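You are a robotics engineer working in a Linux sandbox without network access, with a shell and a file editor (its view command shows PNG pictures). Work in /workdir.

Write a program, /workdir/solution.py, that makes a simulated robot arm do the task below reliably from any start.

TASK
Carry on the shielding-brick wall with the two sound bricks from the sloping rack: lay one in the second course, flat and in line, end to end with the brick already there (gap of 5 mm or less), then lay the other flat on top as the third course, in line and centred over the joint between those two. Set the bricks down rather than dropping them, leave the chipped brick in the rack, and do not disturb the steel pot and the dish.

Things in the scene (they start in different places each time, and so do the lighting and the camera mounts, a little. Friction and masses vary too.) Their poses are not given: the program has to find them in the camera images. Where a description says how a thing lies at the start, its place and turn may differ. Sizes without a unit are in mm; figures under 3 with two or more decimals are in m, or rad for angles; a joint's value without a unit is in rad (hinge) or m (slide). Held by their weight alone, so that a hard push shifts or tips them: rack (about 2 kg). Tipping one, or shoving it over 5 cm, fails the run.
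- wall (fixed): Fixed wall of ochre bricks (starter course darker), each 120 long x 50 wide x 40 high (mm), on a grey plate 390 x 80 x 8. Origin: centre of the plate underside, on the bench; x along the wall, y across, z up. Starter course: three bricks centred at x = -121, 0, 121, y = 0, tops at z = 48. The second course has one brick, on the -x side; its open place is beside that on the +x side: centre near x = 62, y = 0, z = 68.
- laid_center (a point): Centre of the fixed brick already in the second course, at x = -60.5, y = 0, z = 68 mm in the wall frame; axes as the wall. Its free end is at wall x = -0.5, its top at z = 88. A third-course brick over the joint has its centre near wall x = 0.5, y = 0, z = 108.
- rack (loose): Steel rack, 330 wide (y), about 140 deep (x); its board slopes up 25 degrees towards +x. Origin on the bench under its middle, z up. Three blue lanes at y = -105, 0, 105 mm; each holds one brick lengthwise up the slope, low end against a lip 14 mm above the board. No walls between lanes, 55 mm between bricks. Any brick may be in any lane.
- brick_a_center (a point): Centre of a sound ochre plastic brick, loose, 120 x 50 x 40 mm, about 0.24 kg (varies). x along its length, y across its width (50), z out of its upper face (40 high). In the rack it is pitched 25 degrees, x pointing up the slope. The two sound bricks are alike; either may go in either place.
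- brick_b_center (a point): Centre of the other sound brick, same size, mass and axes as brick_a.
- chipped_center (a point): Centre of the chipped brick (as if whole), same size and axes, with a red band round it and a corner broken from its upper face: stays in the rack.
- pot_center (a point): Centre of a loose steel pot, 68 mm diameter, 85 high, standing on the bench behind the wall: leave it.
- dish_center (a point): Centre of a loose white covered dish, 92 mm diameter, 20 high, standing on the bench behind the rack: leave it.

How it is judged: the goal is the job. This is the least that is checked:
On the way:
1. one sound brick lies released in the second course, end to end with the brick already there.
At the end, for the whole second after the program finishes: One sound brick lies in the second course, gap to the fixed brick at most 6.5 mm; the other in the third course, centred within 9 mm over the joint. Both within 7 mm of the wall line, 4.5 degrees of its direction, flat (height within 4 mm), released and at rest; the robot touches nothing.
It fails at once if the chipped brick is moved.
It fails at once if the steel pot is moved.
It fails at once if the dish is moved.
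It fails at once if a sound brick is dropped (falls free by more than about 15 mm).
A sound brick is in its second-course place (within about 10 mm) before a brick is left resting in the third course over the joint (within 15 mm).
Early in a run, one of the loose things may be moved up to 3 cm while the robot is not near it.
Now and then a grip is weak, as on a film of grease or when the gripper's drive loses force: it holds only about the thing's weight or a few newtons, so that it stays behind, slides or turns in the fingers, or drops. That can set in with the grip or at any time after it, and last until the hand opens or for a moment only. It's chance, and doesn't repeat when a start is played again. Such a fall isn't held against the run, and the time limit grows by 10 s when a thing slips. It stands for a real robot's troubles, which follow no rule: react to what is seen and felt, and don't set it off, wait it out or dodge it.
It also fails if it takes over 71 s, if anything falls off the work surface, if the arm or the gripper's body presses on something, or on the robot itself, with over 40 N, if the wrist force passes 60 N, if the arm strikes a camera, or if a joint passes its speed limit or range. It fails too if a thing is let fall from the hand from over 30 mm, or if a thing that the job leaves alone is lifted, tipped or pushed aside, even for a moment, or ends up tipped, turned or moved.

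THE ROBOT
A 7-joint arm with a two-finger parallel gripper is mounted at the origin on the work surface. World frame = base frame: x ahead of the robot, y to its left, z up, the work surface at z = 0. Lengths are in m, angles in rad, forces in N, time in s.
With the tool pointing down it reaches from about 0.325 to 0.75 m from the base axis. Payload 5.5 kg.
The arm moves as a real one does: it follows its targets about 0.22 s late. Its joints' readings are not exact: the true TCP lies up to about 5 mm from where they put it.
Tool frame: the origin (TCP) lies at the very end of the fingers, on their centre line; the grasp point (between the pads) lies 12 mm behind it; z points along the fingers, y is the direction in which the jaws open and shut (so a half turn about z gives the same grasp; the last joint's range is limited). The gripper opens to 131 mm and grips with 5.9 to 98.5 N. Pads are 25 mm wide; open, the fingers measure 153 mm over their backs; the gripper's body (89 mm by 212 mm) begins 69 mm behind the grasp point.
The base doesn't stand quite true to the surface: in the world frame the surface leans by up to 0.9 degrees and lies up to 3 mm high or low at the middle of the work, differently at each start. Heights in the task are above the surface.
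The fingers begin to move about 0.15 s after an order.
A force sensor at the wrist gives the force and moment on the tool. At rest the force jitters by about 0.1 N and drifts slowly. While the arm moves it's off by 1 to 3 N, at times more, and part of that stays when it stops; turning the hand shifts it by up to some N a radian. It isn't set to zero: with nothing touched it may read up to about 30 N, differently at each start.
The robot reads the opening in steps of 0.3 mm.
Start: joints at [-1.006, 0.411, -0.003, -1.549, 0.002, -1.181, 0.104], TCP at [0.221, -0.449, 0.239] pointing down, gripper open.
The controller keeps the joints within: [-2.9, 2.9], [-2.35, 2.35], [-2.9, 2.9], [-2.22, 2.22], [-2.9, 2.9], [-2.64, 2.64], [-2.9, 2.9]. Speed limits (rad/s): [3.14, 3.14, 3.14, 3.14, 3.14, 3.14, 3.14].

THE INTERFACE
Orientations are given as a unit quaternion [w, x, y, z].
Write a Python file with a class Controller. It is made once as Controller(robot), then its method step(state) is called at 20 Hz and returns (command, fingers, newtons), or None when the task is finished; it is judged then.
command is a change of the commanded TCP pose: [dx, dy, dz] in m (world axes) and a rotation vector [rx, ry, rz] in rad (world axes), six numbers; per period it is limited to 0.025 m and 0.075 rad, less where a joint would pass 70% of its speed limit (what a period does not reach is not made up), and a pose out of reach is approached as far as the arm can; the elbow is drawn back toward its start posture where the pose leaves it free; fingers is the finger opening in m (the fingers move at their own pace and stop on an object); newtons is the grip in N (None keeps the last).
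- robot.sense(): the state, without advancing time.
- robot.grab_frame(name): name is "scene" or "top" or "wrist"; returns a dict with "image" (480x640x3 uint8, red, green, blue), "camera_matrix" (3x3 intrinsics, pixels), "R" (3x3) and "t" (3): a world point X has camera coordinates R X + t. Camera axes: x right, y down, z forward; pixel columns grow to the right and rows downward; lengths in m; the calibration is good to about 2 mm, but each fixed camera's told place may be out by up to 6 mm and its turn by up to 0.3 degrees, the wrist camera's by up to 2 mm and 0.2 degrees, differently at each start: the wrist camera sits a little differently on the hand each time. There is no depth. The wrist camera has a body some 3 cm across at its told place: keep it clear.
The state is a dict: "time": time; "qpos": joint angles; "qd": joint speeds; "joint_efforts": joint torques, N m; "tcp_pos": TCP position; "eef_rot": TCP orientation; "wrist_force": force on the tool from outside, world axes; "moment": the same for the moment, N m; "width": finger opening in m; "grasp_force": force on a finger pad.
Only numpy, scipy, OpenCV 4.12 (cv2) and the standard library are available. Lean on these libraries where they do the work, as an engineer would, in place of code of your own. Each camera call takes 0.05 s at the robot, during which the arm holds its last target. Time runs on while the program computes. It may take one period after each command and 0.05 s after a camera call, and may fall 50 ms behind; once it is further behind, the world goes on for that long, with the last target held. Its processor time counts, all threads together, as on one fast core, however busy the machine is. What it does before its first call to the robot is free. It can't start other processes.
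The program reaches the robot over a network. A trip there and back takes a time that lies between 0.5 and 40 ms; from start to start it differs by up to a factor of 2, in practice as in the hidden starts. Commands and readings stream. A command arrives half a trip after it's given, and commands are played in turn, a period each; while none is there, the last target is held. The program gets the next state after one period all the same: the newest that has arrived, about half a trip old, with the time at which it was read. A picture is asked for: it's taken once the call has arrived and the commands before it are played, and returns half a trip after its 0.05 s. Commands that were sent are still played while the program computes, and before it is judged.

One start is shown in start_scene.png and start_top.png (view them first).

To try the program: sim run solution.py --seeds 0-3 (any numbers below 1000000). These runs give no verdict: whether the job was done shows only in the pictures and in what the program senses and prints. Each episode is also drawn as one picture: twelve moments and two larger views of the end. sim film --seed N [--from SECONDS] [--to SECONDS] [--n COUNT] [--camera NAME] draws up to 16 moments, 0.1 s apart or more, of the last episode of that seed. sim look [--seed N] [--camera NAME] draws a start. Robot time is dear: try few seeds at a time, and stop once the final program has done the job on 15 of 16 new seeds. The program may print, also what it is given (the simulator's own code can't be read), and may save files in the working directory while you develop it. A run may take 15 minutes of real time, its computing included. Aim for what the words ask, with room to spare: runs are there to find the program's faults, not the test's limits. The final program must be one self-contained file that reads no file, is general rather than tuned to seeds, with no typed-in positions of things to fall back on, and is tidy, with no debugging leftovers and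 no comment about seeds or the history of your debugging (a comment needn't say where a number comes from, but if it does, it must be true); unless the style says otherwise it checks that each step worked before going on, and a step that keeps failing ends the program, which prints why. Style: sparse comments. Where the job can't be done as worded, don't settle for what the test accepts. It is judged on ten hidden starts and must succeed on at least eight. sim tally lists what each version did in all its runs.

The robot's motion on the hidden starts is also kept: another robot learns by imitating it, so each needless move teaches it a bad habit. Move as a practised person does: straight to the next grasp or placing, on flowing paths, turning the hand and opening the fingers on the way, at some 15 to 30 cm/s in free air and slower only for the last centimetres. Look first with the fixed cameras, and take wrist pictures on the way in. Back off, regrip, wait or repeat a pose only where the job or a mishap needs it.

View /workdir/start_scene.png

View /workdir/start_top.png

```bash
cd /workdir; ls -la; sim --help; sim run --help; sim look --help; sim film --help; nproc; python3 -V
```

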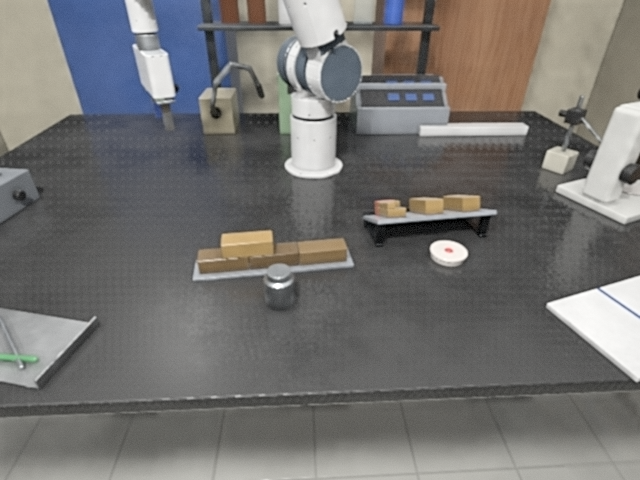

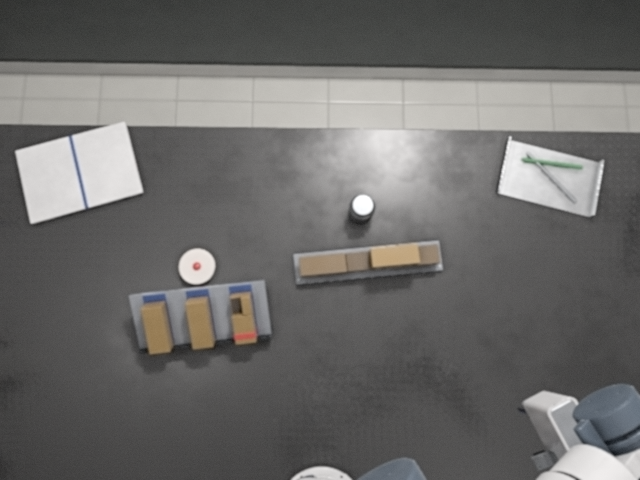

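```text
total 756
drwxr-xr-x  3 agent agent   4096 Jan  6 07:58 .
drwxr-xr-x 23 root  root    4096 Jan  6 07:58 ..
drwxr-xr-x  2 agent agent   4096 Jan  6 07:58 pics
-rw-r--r--  1 agent agent 409410 Jan  1  1970 start_scene.png
-rw-r--r--  1 agent agent 349887 Jan  1  1970 start_top.png
usage: sim [-h] {run,look,film,tally} ...

positional arguments:
  {run,look,film,tally}

options:
  -h, --help            show this help message and exit
usage: sim run [-h] [--seeds SEEDS] [--film] program

positional arguments:
  program

options:
  -h, --help     show this help message and exit
  --seeds SEEDS
  --film
usage: sim look [-h] [--seed SEED] [--camera CAMERA]

options:
  -h, --help       show this help message and exit
  --seed SEED
  --camera CAMERA
usage: sim film [-h] [--seed SEED] [--from START] [--to STOP] [--n N]
                [--camera CAMERA]

options:
  -h, --help       show this help message and exit
  --seed SEED
  --from START
  --to STOP
  --n N
  --camera CAMERA
4
Python 3.13.15
```

```bash
cd /workdir; mkdir -p d; cat > probe.py <<'E'
import numpy as np, pickle, time, os
class Controller:
    def __init__(s, robot):
        s.r=robot
        st=robot.sense()
        fr={n:robot.grab_frame(n) for n in ("scene","top","wrist")}
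        k=len([f for f in os.listdir('/workdir/d') if f.startswith('p')])
        pickle.dump((st,fr),open(f'/workdir/d/p{k}.pkl','wb'))
        if k==0:
            print(st)
            for n in fr: print(n,{a:b for a,b in fr[n].items() if a!='image'})
    def step(s,st): return None
E
sim run probe.py --seeds 0-7; ls d pics; sim tally
```

```text
seed 0: ran (1.46 s)
  peaks (forces smoothed over 0.04 s; joint_speed as a share of its limit): {'wrist_N': 0.32, 'joint_speed': 0.0}
seed 1: ran (1.46 s)
  peaks (forces smoothed over 0.04 s; joint_speed as a share of its limit): {'wrist_N': 0.67, 'joint_speed': 0.0}
seed 2: ran (1.46 s)
  peaks (forces smoothed over 0.04 s; joint_speed as a share of its limit): {'wrist_N': 0.65, 'joint_speed': 0.0}
seed 3: ran (1.46 s)
  peaks (forces smoothed over 0.04 s; joint_speed as a share of its limit): {'wrist_N': 0.14, 'joint_speed': 0.0}
  printed:
    {'time': 0.0, 'qpos': array([-1.0062129 ,  0.41148275, -0.00203893, -1.55583923,  0.00277528,
           -1.18106822,  0.10390142]), 'qd': array([ 6.00007378e-04, -2.43213456e-04,  2.50450873e-04, -3.12767324e-04,
            5.91850757e-04, -3.10845693e-04, -6.61614501e-05]), 'joint_efforts': array([-1.00545826e+00, -8.39470849e+01, -5.36764857e+00,  2.19338851e+01,
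           -1.94042894e+00, -1.27770507e-01,  1.97793737e-02]), 'tcp_pos': array([ 0.21982318, -0.44526073,  0.23611854]), 'eef_rot': array([-0.0022707 ,  0.84909091, -0.5282351 , -0.00267495]), 'wrist_force': array([ 8.37170862, -0.09316549,  0.66558794]), 'moment': array([-0.00787909, -0.11033295,  0.06382078]), 'grasp_force': 0.0, 'width': 0.13104000000000002}
    scene {'camera_matrix': array([[402.4887493 ,   0.        , 321.75963909],
           [  0.        , 402.4887493 , 241.59577442],
           [  0.        ,   0.        ,   1.        ]]), 'R': array([[ 0.05956079,  0.99822379, -0.00132968],
           [ 0.57571631, -0.03543925, -0.81688113],
           [-0.81547731,  0.04788857, -0.57680451]]), 't': array([-0.02335952, -0.32633715,  1.52310475])}
    top {'camera_matrix': array([[500.74838709,   0.        , 329.13988447],
           [  0.        , 500.74838709, 248.38021055],
           [  0.        ,   0.        ,   1.        ]]), 'R': array([[ 0.0232279 , -0.99968862, -0.00911728],
           [-0.9838262 , -0.02123721, -0.17786227],
           [ 0.17761326,  0.01310119, -0.98401315]]), 't': array([-0.00514802,  0.62589365,  1.24296308])}
    wrist {'camera_matrix': array([[524.48146958,   0.        , 322.87055765],
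           [  0.        , 524.48146958, 244.38864117],
           [  0.        ,   0.        ,   1.        ]]), 'R': array([[-0.89686718, -0.4422937 , -0.00235572],
           [-0.4305458 ,  0.87180074,  0.23365311],
           [-0.10128958,  0.21057005, -0.97231717]]), 't': array([0.02667294, 0.45225884, 0.5384441 ])}
seed 4: ran (1.46 s)
  peaks (forces smoothed over 0.04 s; joint_speed as a share of its limit): {'wrist_N': 0.13, 'joint_speed': 0.0}
seed 5: ran (1.46 s)
  peaks (forces smoothed over 0.04 s; joint_speed as a share of its limit): {'wrist_N': 0.68, 'joint_speed': 0.0}
seed 6: ran (1.46 s)
  peaks (forces smoothed over 0.04 s; joint_speed as a share of its limit): {'wrist_N': 0.33, 'joint_speed': 0.0}
seed 7: ran (1.46 s)
  peaks (forces smoothed over 0.04 s; joint_speed as a share of its limit): {'wrist_N': 0.29, 'joint_speed': 0.0}
8 run
d:
p0.pkl
p1.pkl
p2.pkl
p3.pkl
p4.pkl
p5.pkl
p6.pkl
p7.pkl

pics:
version 1, probe.py: 8 runs, on seeds 0-7; peak wrist force 1 N, highest fall 0 mm, largest shift of a thing to be left alone 0 mm
The program as it stands hasn't run.
```

```bash
cd /workdir; cat > v.py <<'E'
import pickle,cv2,numpy as np
from scipy.spatial.transform import Rotation as Ro
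np.set_printoptions(precision=4,suppress=True)
T=[];S=[]
for k in range(8):
    st,fr=pickle.load(open(f'd/p{k}.pkl','rb'))
    T.append(fr['top']['image'][...,::-1]);S.append(fr['scene']['image'][...,::-1])
    q=st['eef_rot'];Rt=Ro.from_quat(q,scalar_first=True).as_matrix()
    w=fr['wrist'];C=-w['R'].T@w['t']
    print(k,Rt.T@(C-st['tcp_pos']),[-fr[n]['R'].T@fr[n]['t'] for n in('top','scene')], [fr[n]['camera_matrix'][0,0] for n in fr])
print(Rt, Rt.T@w['R'].T)
g=lambda L:np.vstack([np.hstack(L[i:i+3]) for i in (0,3,6)])
cv2.imwrite('T.png',g(T+[w['image'][...,::-1]]));cv2.imwrite('S.png',g(S+[S[0]*0]))
E
python3 v.py
```

View /workdir/T.png

View /workdir/S.png

```text
0 [ 0.0677 -0.0257 -0.1823] [array([ 0.3951, -0.0081,  1.3344]), array([ 1.4313, -0.0612,  0.6119])] [np.float64(402.4887493008256), np.float64(500.7483870908558), np.float64(524.4814695792803)]
1 [ 0.0677 -0.0257 -0.1823] [array([ 0.4084, -0.0241,  1.3155]), array([ 1.422 , -0.0544,  0.6176])] [np.float64(402.4887493008256), np.float64(500.7483870908558), np.float64(524.4814695792803)]
2 [ 0.0678 -0.0257 -0.1825] [array([ 0.3974, -0.0003,  1.3404]), array([ 1.4389, -0.048 ,  0.6015])] [np.float64(402.4887493008256), np.float64(500.7483870908558), np.float64(524.4814695792803)]
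3 [ 0.0678 -0.0257 -0.1825] [array([ 0.4063, -0.0017,  1.3374]), array([ 1.4322, -0.0725,  0.5688])] [np.float64(402.4887493008256), np.float64(500.7483870908558), np.float64(524.4814695792803)]
4 [ 0.0678 -0.0257 -0.1825] [array([ 0.4018, -0.0087,  1.3236]), array([ 1.4284, -0.07  ,  0.6011])] [np.float64(402.4887493008256), np.float64(500.7483870908558), np.float64(524.4814695792803)]
5 [ 0.0677 -0.0257 -0.1823] [array([ 0.4425, -0.021 ,  1.3312]), array([ 1.4303, -0.0584,  0.6024])] [np.float64(402.4887493008256), np.float64(500.7483870908558), np.float64(524.4814695792803)]
6 [ 0.0677 -0.0257 -0.1823] [array([ 0.404 , -0.0116,  1.3408]), array([ 1.4423, -0.032 ,  0.5987])] [np.float64(402.4887493008256), np.float64(500.7483870908558), np.float64(524.4814695792803)]
7 [ 0.0677 -0.0257 -0.1823] [array([ 0.3795, -0.0277,  1.3168]), array([ 1.4101, -0.0718,  0.5838])] [np.float64(402.4887493008256), np.float64(500.7483870908558), np.float64(524.4814695792803)]
[[ 0.442  -0.897  -0.0022]
 [-0.897  -0.442   0.0068]
 [-0.0071 -0.001  -1.    ]] [[ 0.0004 -0.9739 -0.2268]
 [ 1.      0.0007 -0.0012]
 [ 0.0013 -0.2268  0.9739]]
```

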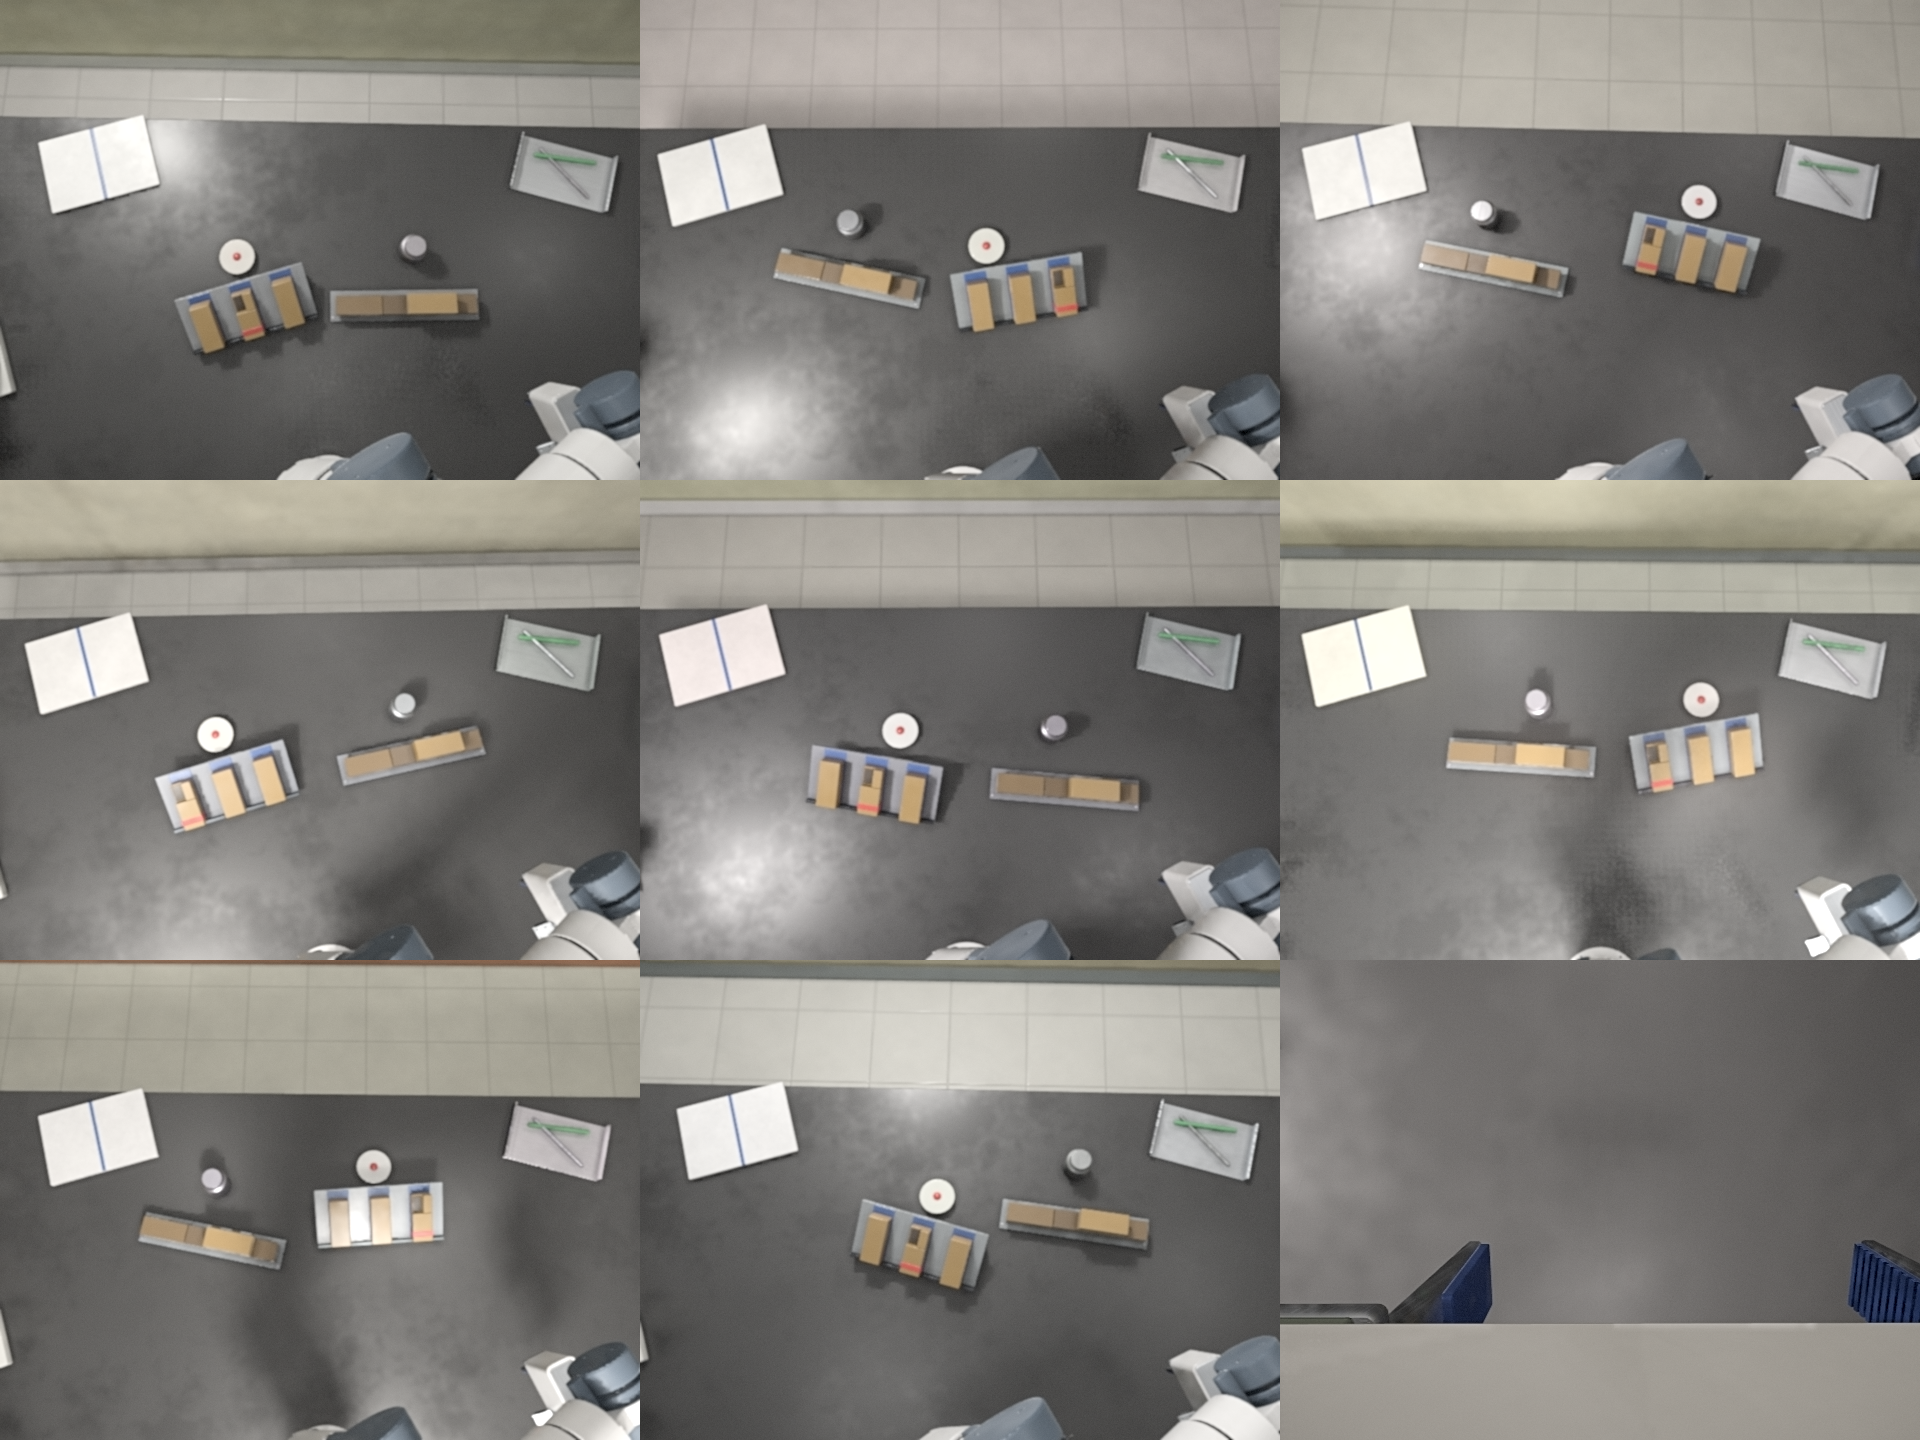

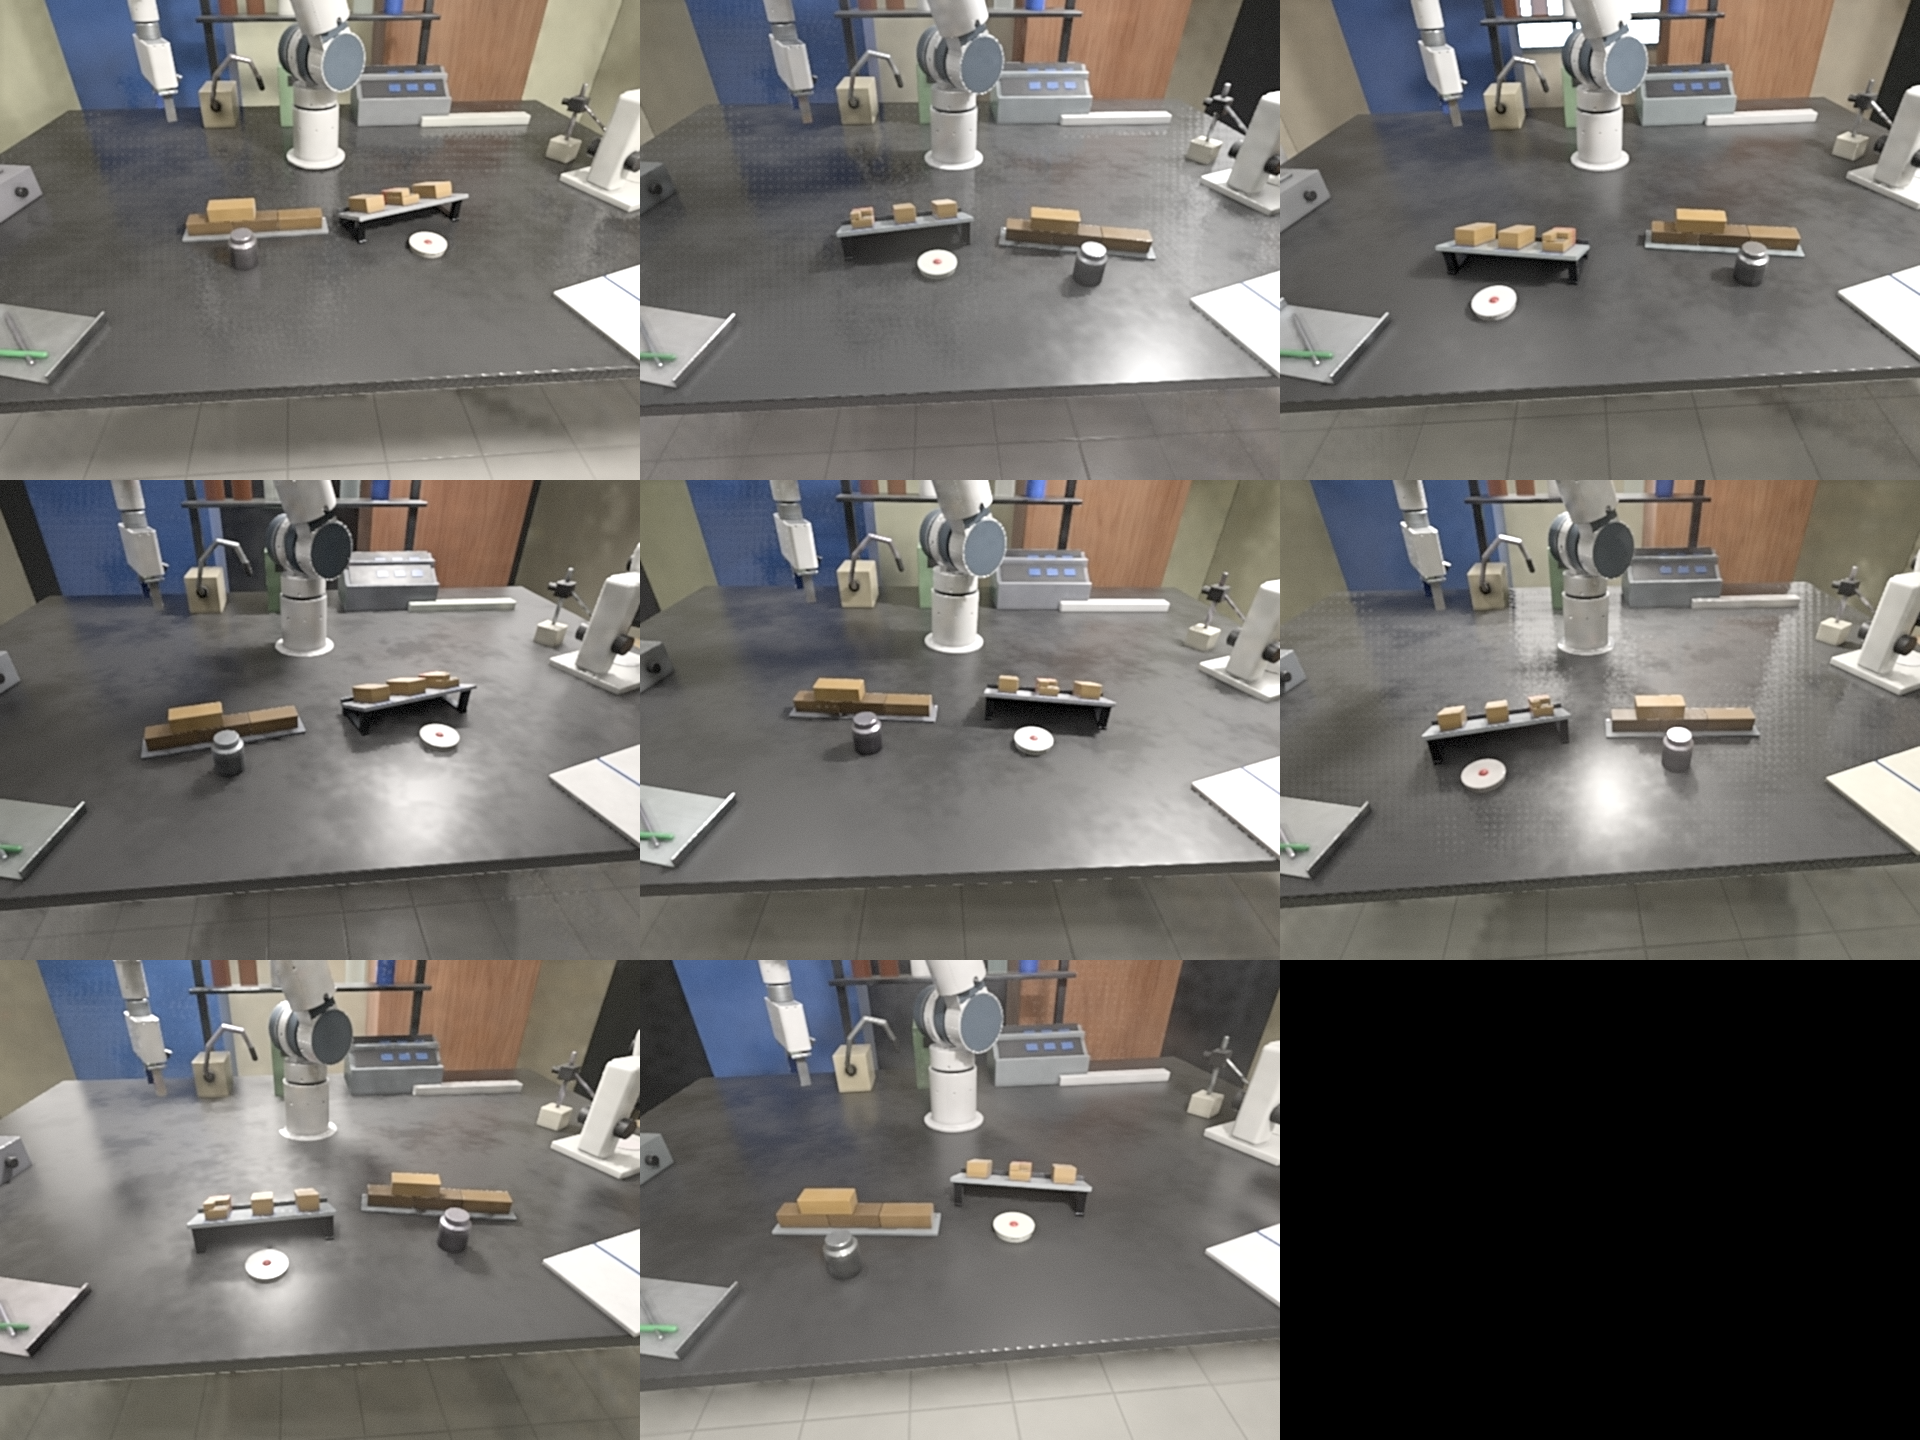

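```bash
cd /workdir; cat > v2.py <<'E'
import pickle,cv2,numpy as np
L=[]
for k in (0,3,5,6):
    st,fr=pickle.load(open(f'd/p{k}.pkl','rb'))
    im=fr['top']['image'][190:370,130:510]
    f=im.astype(np.float32)
    c=(f[...,0]-f[...,2])/(f[...,0]+f[...,2]+20)
    r=(f[...,0]-f[...,1])/(f[...,0]+f[...,1]+20)
    a=np.dstack([np.clip(r*600,0,255),np.clip(c*600,0,255),np.clip(c*600,0,255)]).astype(np.uint8)
    L.append(cv2.resize(np.hstack([im,a]),None,fx=2.5,fy=2.5,interpolation=cv2.INTER_CUBIC)[...,::-1])
cv2.imwrite('T.png',np.vstack(L))
E
python3 v2.py
```

View /workdir/T.png

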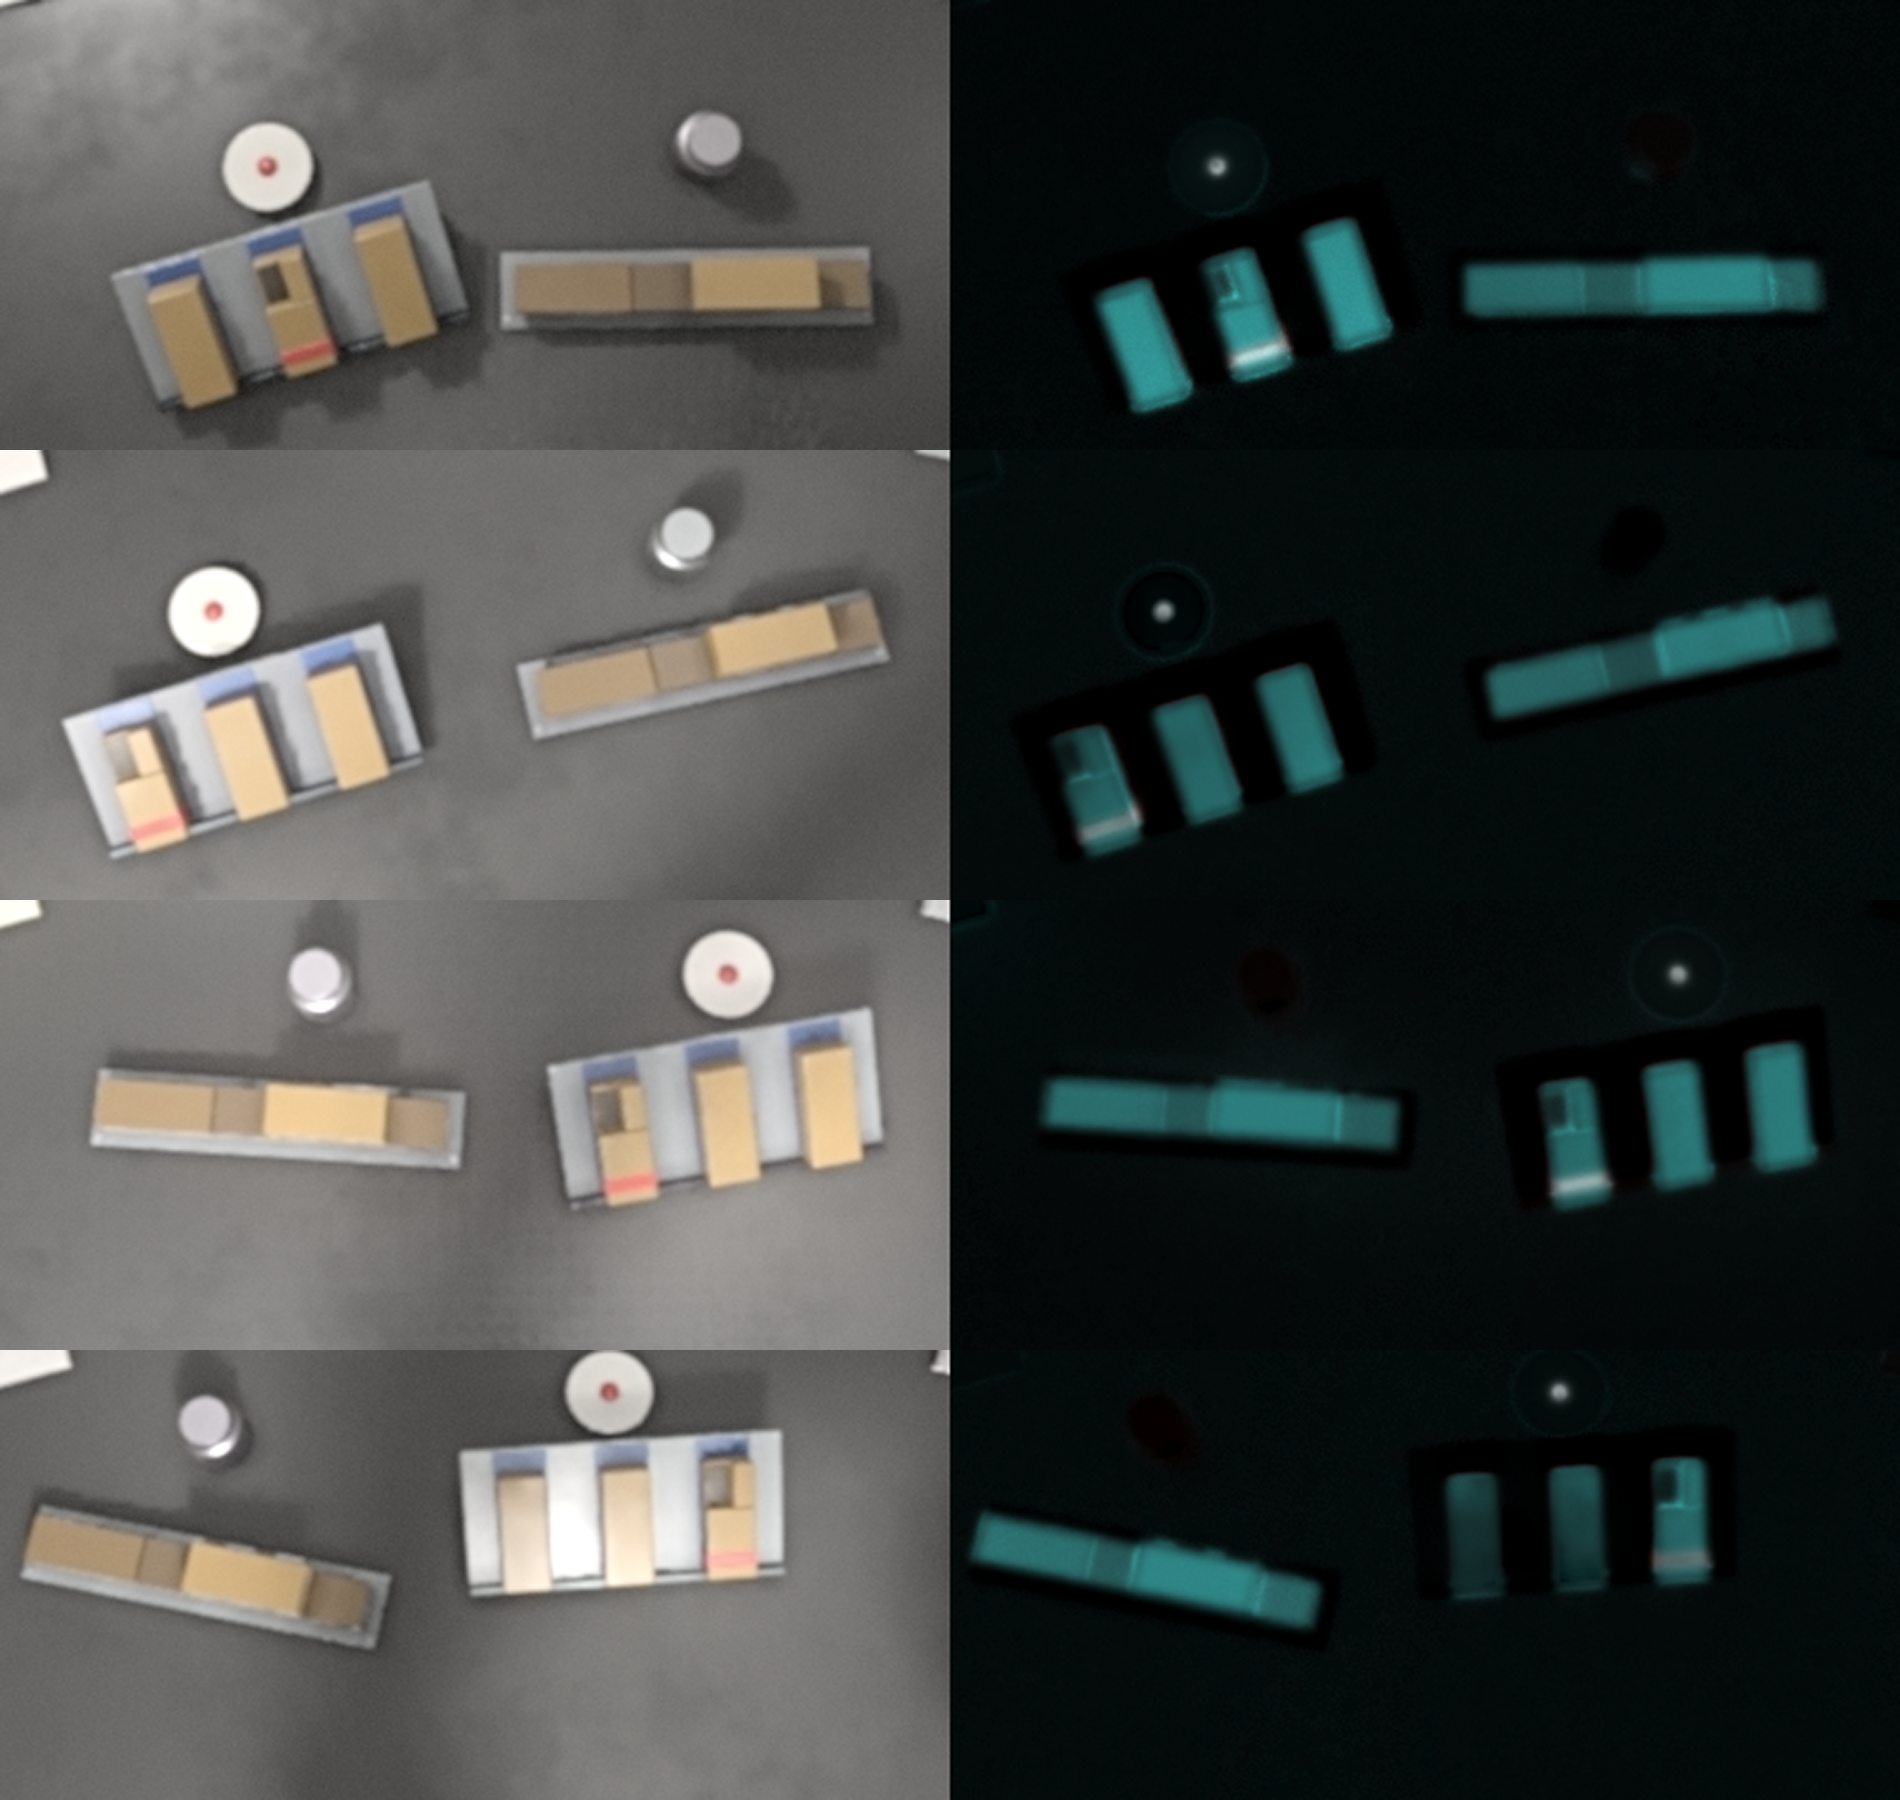

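```bash
cd /workdir; cat > probe2.py <<'E'
import numpy as np, pickle, cv2
from scipy.spatial.transform import Rotation as Ro
def bp(f,uv,z):
    d=np.c_[uv,np.ones(len(uv))]@np.linalg.inv(f['camera_matrix']).T@f['R'];C=-f['R'].T@f['t']
    return C+d*((z-C[2])/d[:,2:])
def coarse(f):
    im=cv2.GaussianBlur(f['image'].astype(np.float32),(0,0),1)
    m=((im[...,0]-im[...,2])>24).astype(np.uint8)
    B=[];W=None
    for c in cv2.findContours(m,cv2.RETR_EXTERNAL,cv2.CHAIN_APPROX_NONE)[0]:
        if cv2.contourArea(c)<400: continue
        P=bp(f,c[:,0].astype(float),.07)
        (x,y),(a,b),an=cv2.minAreaRect(P[:,:2].astype(np.float32))
        if a<b:a,b,an=b,a,an+90
        if not(.25<x<.85 and abs(y)<.55):continue
        if a>.3: W=(x,y,np.radians(an%180))
        elif a>.1:
            mm=np.zeros_like(m);cv2.drawContours(mm,[c],0,1,-1)
            px=im[mm>0];B.append((x,y,np.radians((an+90)%180-90),np.percentile(px[:,0]-2*px[:,1]+px[:,2],97)))
    return W,sorted(B,key=lambda b:b[3])
class Controller:
    def __init__(s, robot):
        s.r=robot;s.st=robot.sense();s.p=s.st['tcp_pos'].copy();s.R=Ro.from_quat(s.st['eef_rot'],scalar_first=True)
        s.log=[];s.fr=[];s.w=.085;s.g=s.run()
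    def snap(s,n='wrist',tag=''):
        a=s.r.sense();f=s.r.grab_frame(n);s.fr.append((tag,n,a,f,s.r.sense()));return f
    def go(s,p,R,T,snaps=(),wait=10):
        p0,R0=s.p.copy(),s.R;rv=(R*R0.inv()).as_rotvec();n=int(T*20)
        for i in range(1,n+1+wait):
            u=min(i/n,1);u=u*u*(3-2*u)
            pn=p0+(p-p0)*u;Rn=Ro.from_rotvec(rv*u)*R0
            c=np.r_[pn-s.p,(Rn*s.R.inv()).as_rotvec()];s.p,s.R=pn,Rn
            yield c
            if i in snaps:s.snap(tag='mov')
    def run(s):
        W,B=coarse(s.snap('top'));s.snap('scene');print(W,B)
        yaw=np.mean([b[2] for b in B]);F=Ro.from_euler('x',np.pi)
        Rb=Ro.from_euler('ZY',[yaw,-np.radians(25)]);n=Rb.apply([0,0,1])
        c=np.array([*B[0][:2],.07])
        yield from s.go(c+n*.12,Rb*F,3,(45,52,58));s.snap(tag='b12')
        yield from s.go(c+n*.06,Rb*F,1);s.snap(tag='b6')
        yield from s.go(c+[0,0,.14],Ro.from_euler('z',yaw)*F,1.5);s.snap(tag='bv')
        Rw=Ro.from_euler('z',W[2]);c=np.array([*W[:2],0])
        yield from s.go(c+Rw.apply([.062,0,.2]),Ro.from_euler('z',W[2]-np.pi)*F,2.5,(30,40));s.snap(tag='w20')
        yield from s.go(c+Rw.apply([.062,0,.11]),Ro.from_euler('z',W[2]-np.pi)*F,1);s.snap(tag='w11');s.snap('top');s.snap('scene')
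        pickle.dump((s.log,s.fr),open(f'/workdir/d/q{int(W[1]*1000)}.pkl','wb'))
    def step(s,st):
        s.st=st;c=next(s.g,None)
        s.log.append((st,s.p.copy(),s.R.as_quat()))
        return None if c is None else (c,s.w,40)
E
python3 -c "
import pickle,probe2,numpy as np
for k in range(8):
    W,B=probe2.coarse(pickle.load(open(f'd/p{k}.pkl','rb'))[1]['top']);print(np.round(W,3),np.round(B,3).tolist())
"; sim run probe2.py --seeds 0-1; ls d pics
```

```text
[ 0.488 -0.187  1.594] [[0.483, 0.11, 0.354, -3.559], [0.417, 0.311, 0.428, -1.724], [0.45, 0.209, 0.342, 60.256]]
[0.582 0.294 1.351] [[0.498, -0.044, 0.131, -1.213], [0.516, -0.149, 0.116, -0.657], [0.533, -0.252, 0.099, 72.8]]
[0.6   0.286 1.386] [[0.601, -0.328, -0.311, -0.954], [0.622, -0.226, -0.255, -0.625], [0.643, -0.122, -0.208, 64.434]]
[ 0.576 -0.215  1.77 ] [[0.508, 0.152, 0.318, -1.354], [0.479, 0.254, 0.344, 0.652], [0.451, 0.352, 0.3, 58.533]]
[ 0.482 -0.256  1.481] [[0.458, 0.131, -0.138, 0.442], [0.498, 0.339, -0.064, 2.059], [0.479, 0.237, -0.078, 78.108]]
[0.583 0.213 1.515] [[0.572, -0.251, 0.098, -0.372], [0.591, -0.354, 0.051, 0.491], [0.553, -0.148, 0.071, 74.222]]
[0.57  0.317 1.387] [[0.609, -0.02, 0.061, -1.336], [0.617, -0.127, 0.026, -1.174], [0.625, -0.233, 0.01, 49.763]]
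[ 0.623 -0.264  1.457] [[0.505, 0.039, -0.216, -3.097], [0.557, 0.245, -0.145, -1.432], [0.53, 0.139, -0.247, 72.414]]
seed 0: ran (13.52 s)
  peaks (forces smoothed over 0.04 s; joint_speed as a share of its limit): {'wrist_N': 1.05, 'joint_speed': 0.47}
  printed:
    (0.5820976495742798, 0.29420381784439087, np.float64(1.3511780817112398)) [(0.4984411597251892, -0.0441097766160965, np.float64(0.13131086932712613), np.float32(-1.0672345)), (0.5154744386672974, -0.14821520447731018, np.float64(0.09725414892535426), np.float32(-0.80482626)), (0.5331417918205261, -0.25151538848876953, np.float64(0.09892736310398062), np.float32(72.43952))]
seed 1: ran (13.53 s)
  peaks (forces smoothed over 0.04 s; joint_speed as a share of its limit): {'wrist_N': 1.42, 'joint_speed': 0.47}
  printed:
    (0.5762273669242859, -0.2145829051733017, np.float64(1.7703072895295349)) [(0.5079052448272705, 0.15157973766326904, np.float64(0.31792737198533244), np.float32(-1.2485708)), (0.47892454266548157, 0.25393640995025635, np.float64(0.3435517087828296), np.float32(0.48940462)), (0.4511602818965912, 0.35218825936317444, np.float64(0.3002335294399277), np.float32(58.58959))]
seed 0 drawn, picture: /workdir/pics/film_10_0.png
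seed 1 drawn, picture: /workdir/pics/film_10_1.png
2 run
d:
p0.pkl
p1.pkl
p2.pkl
p3.pkl
p4.pkl
p5.pkl
p6.pkl
p7.pkl
q-214.pkl
q294.pkl

pics:
film_10_0.png
film_10_1.png
```

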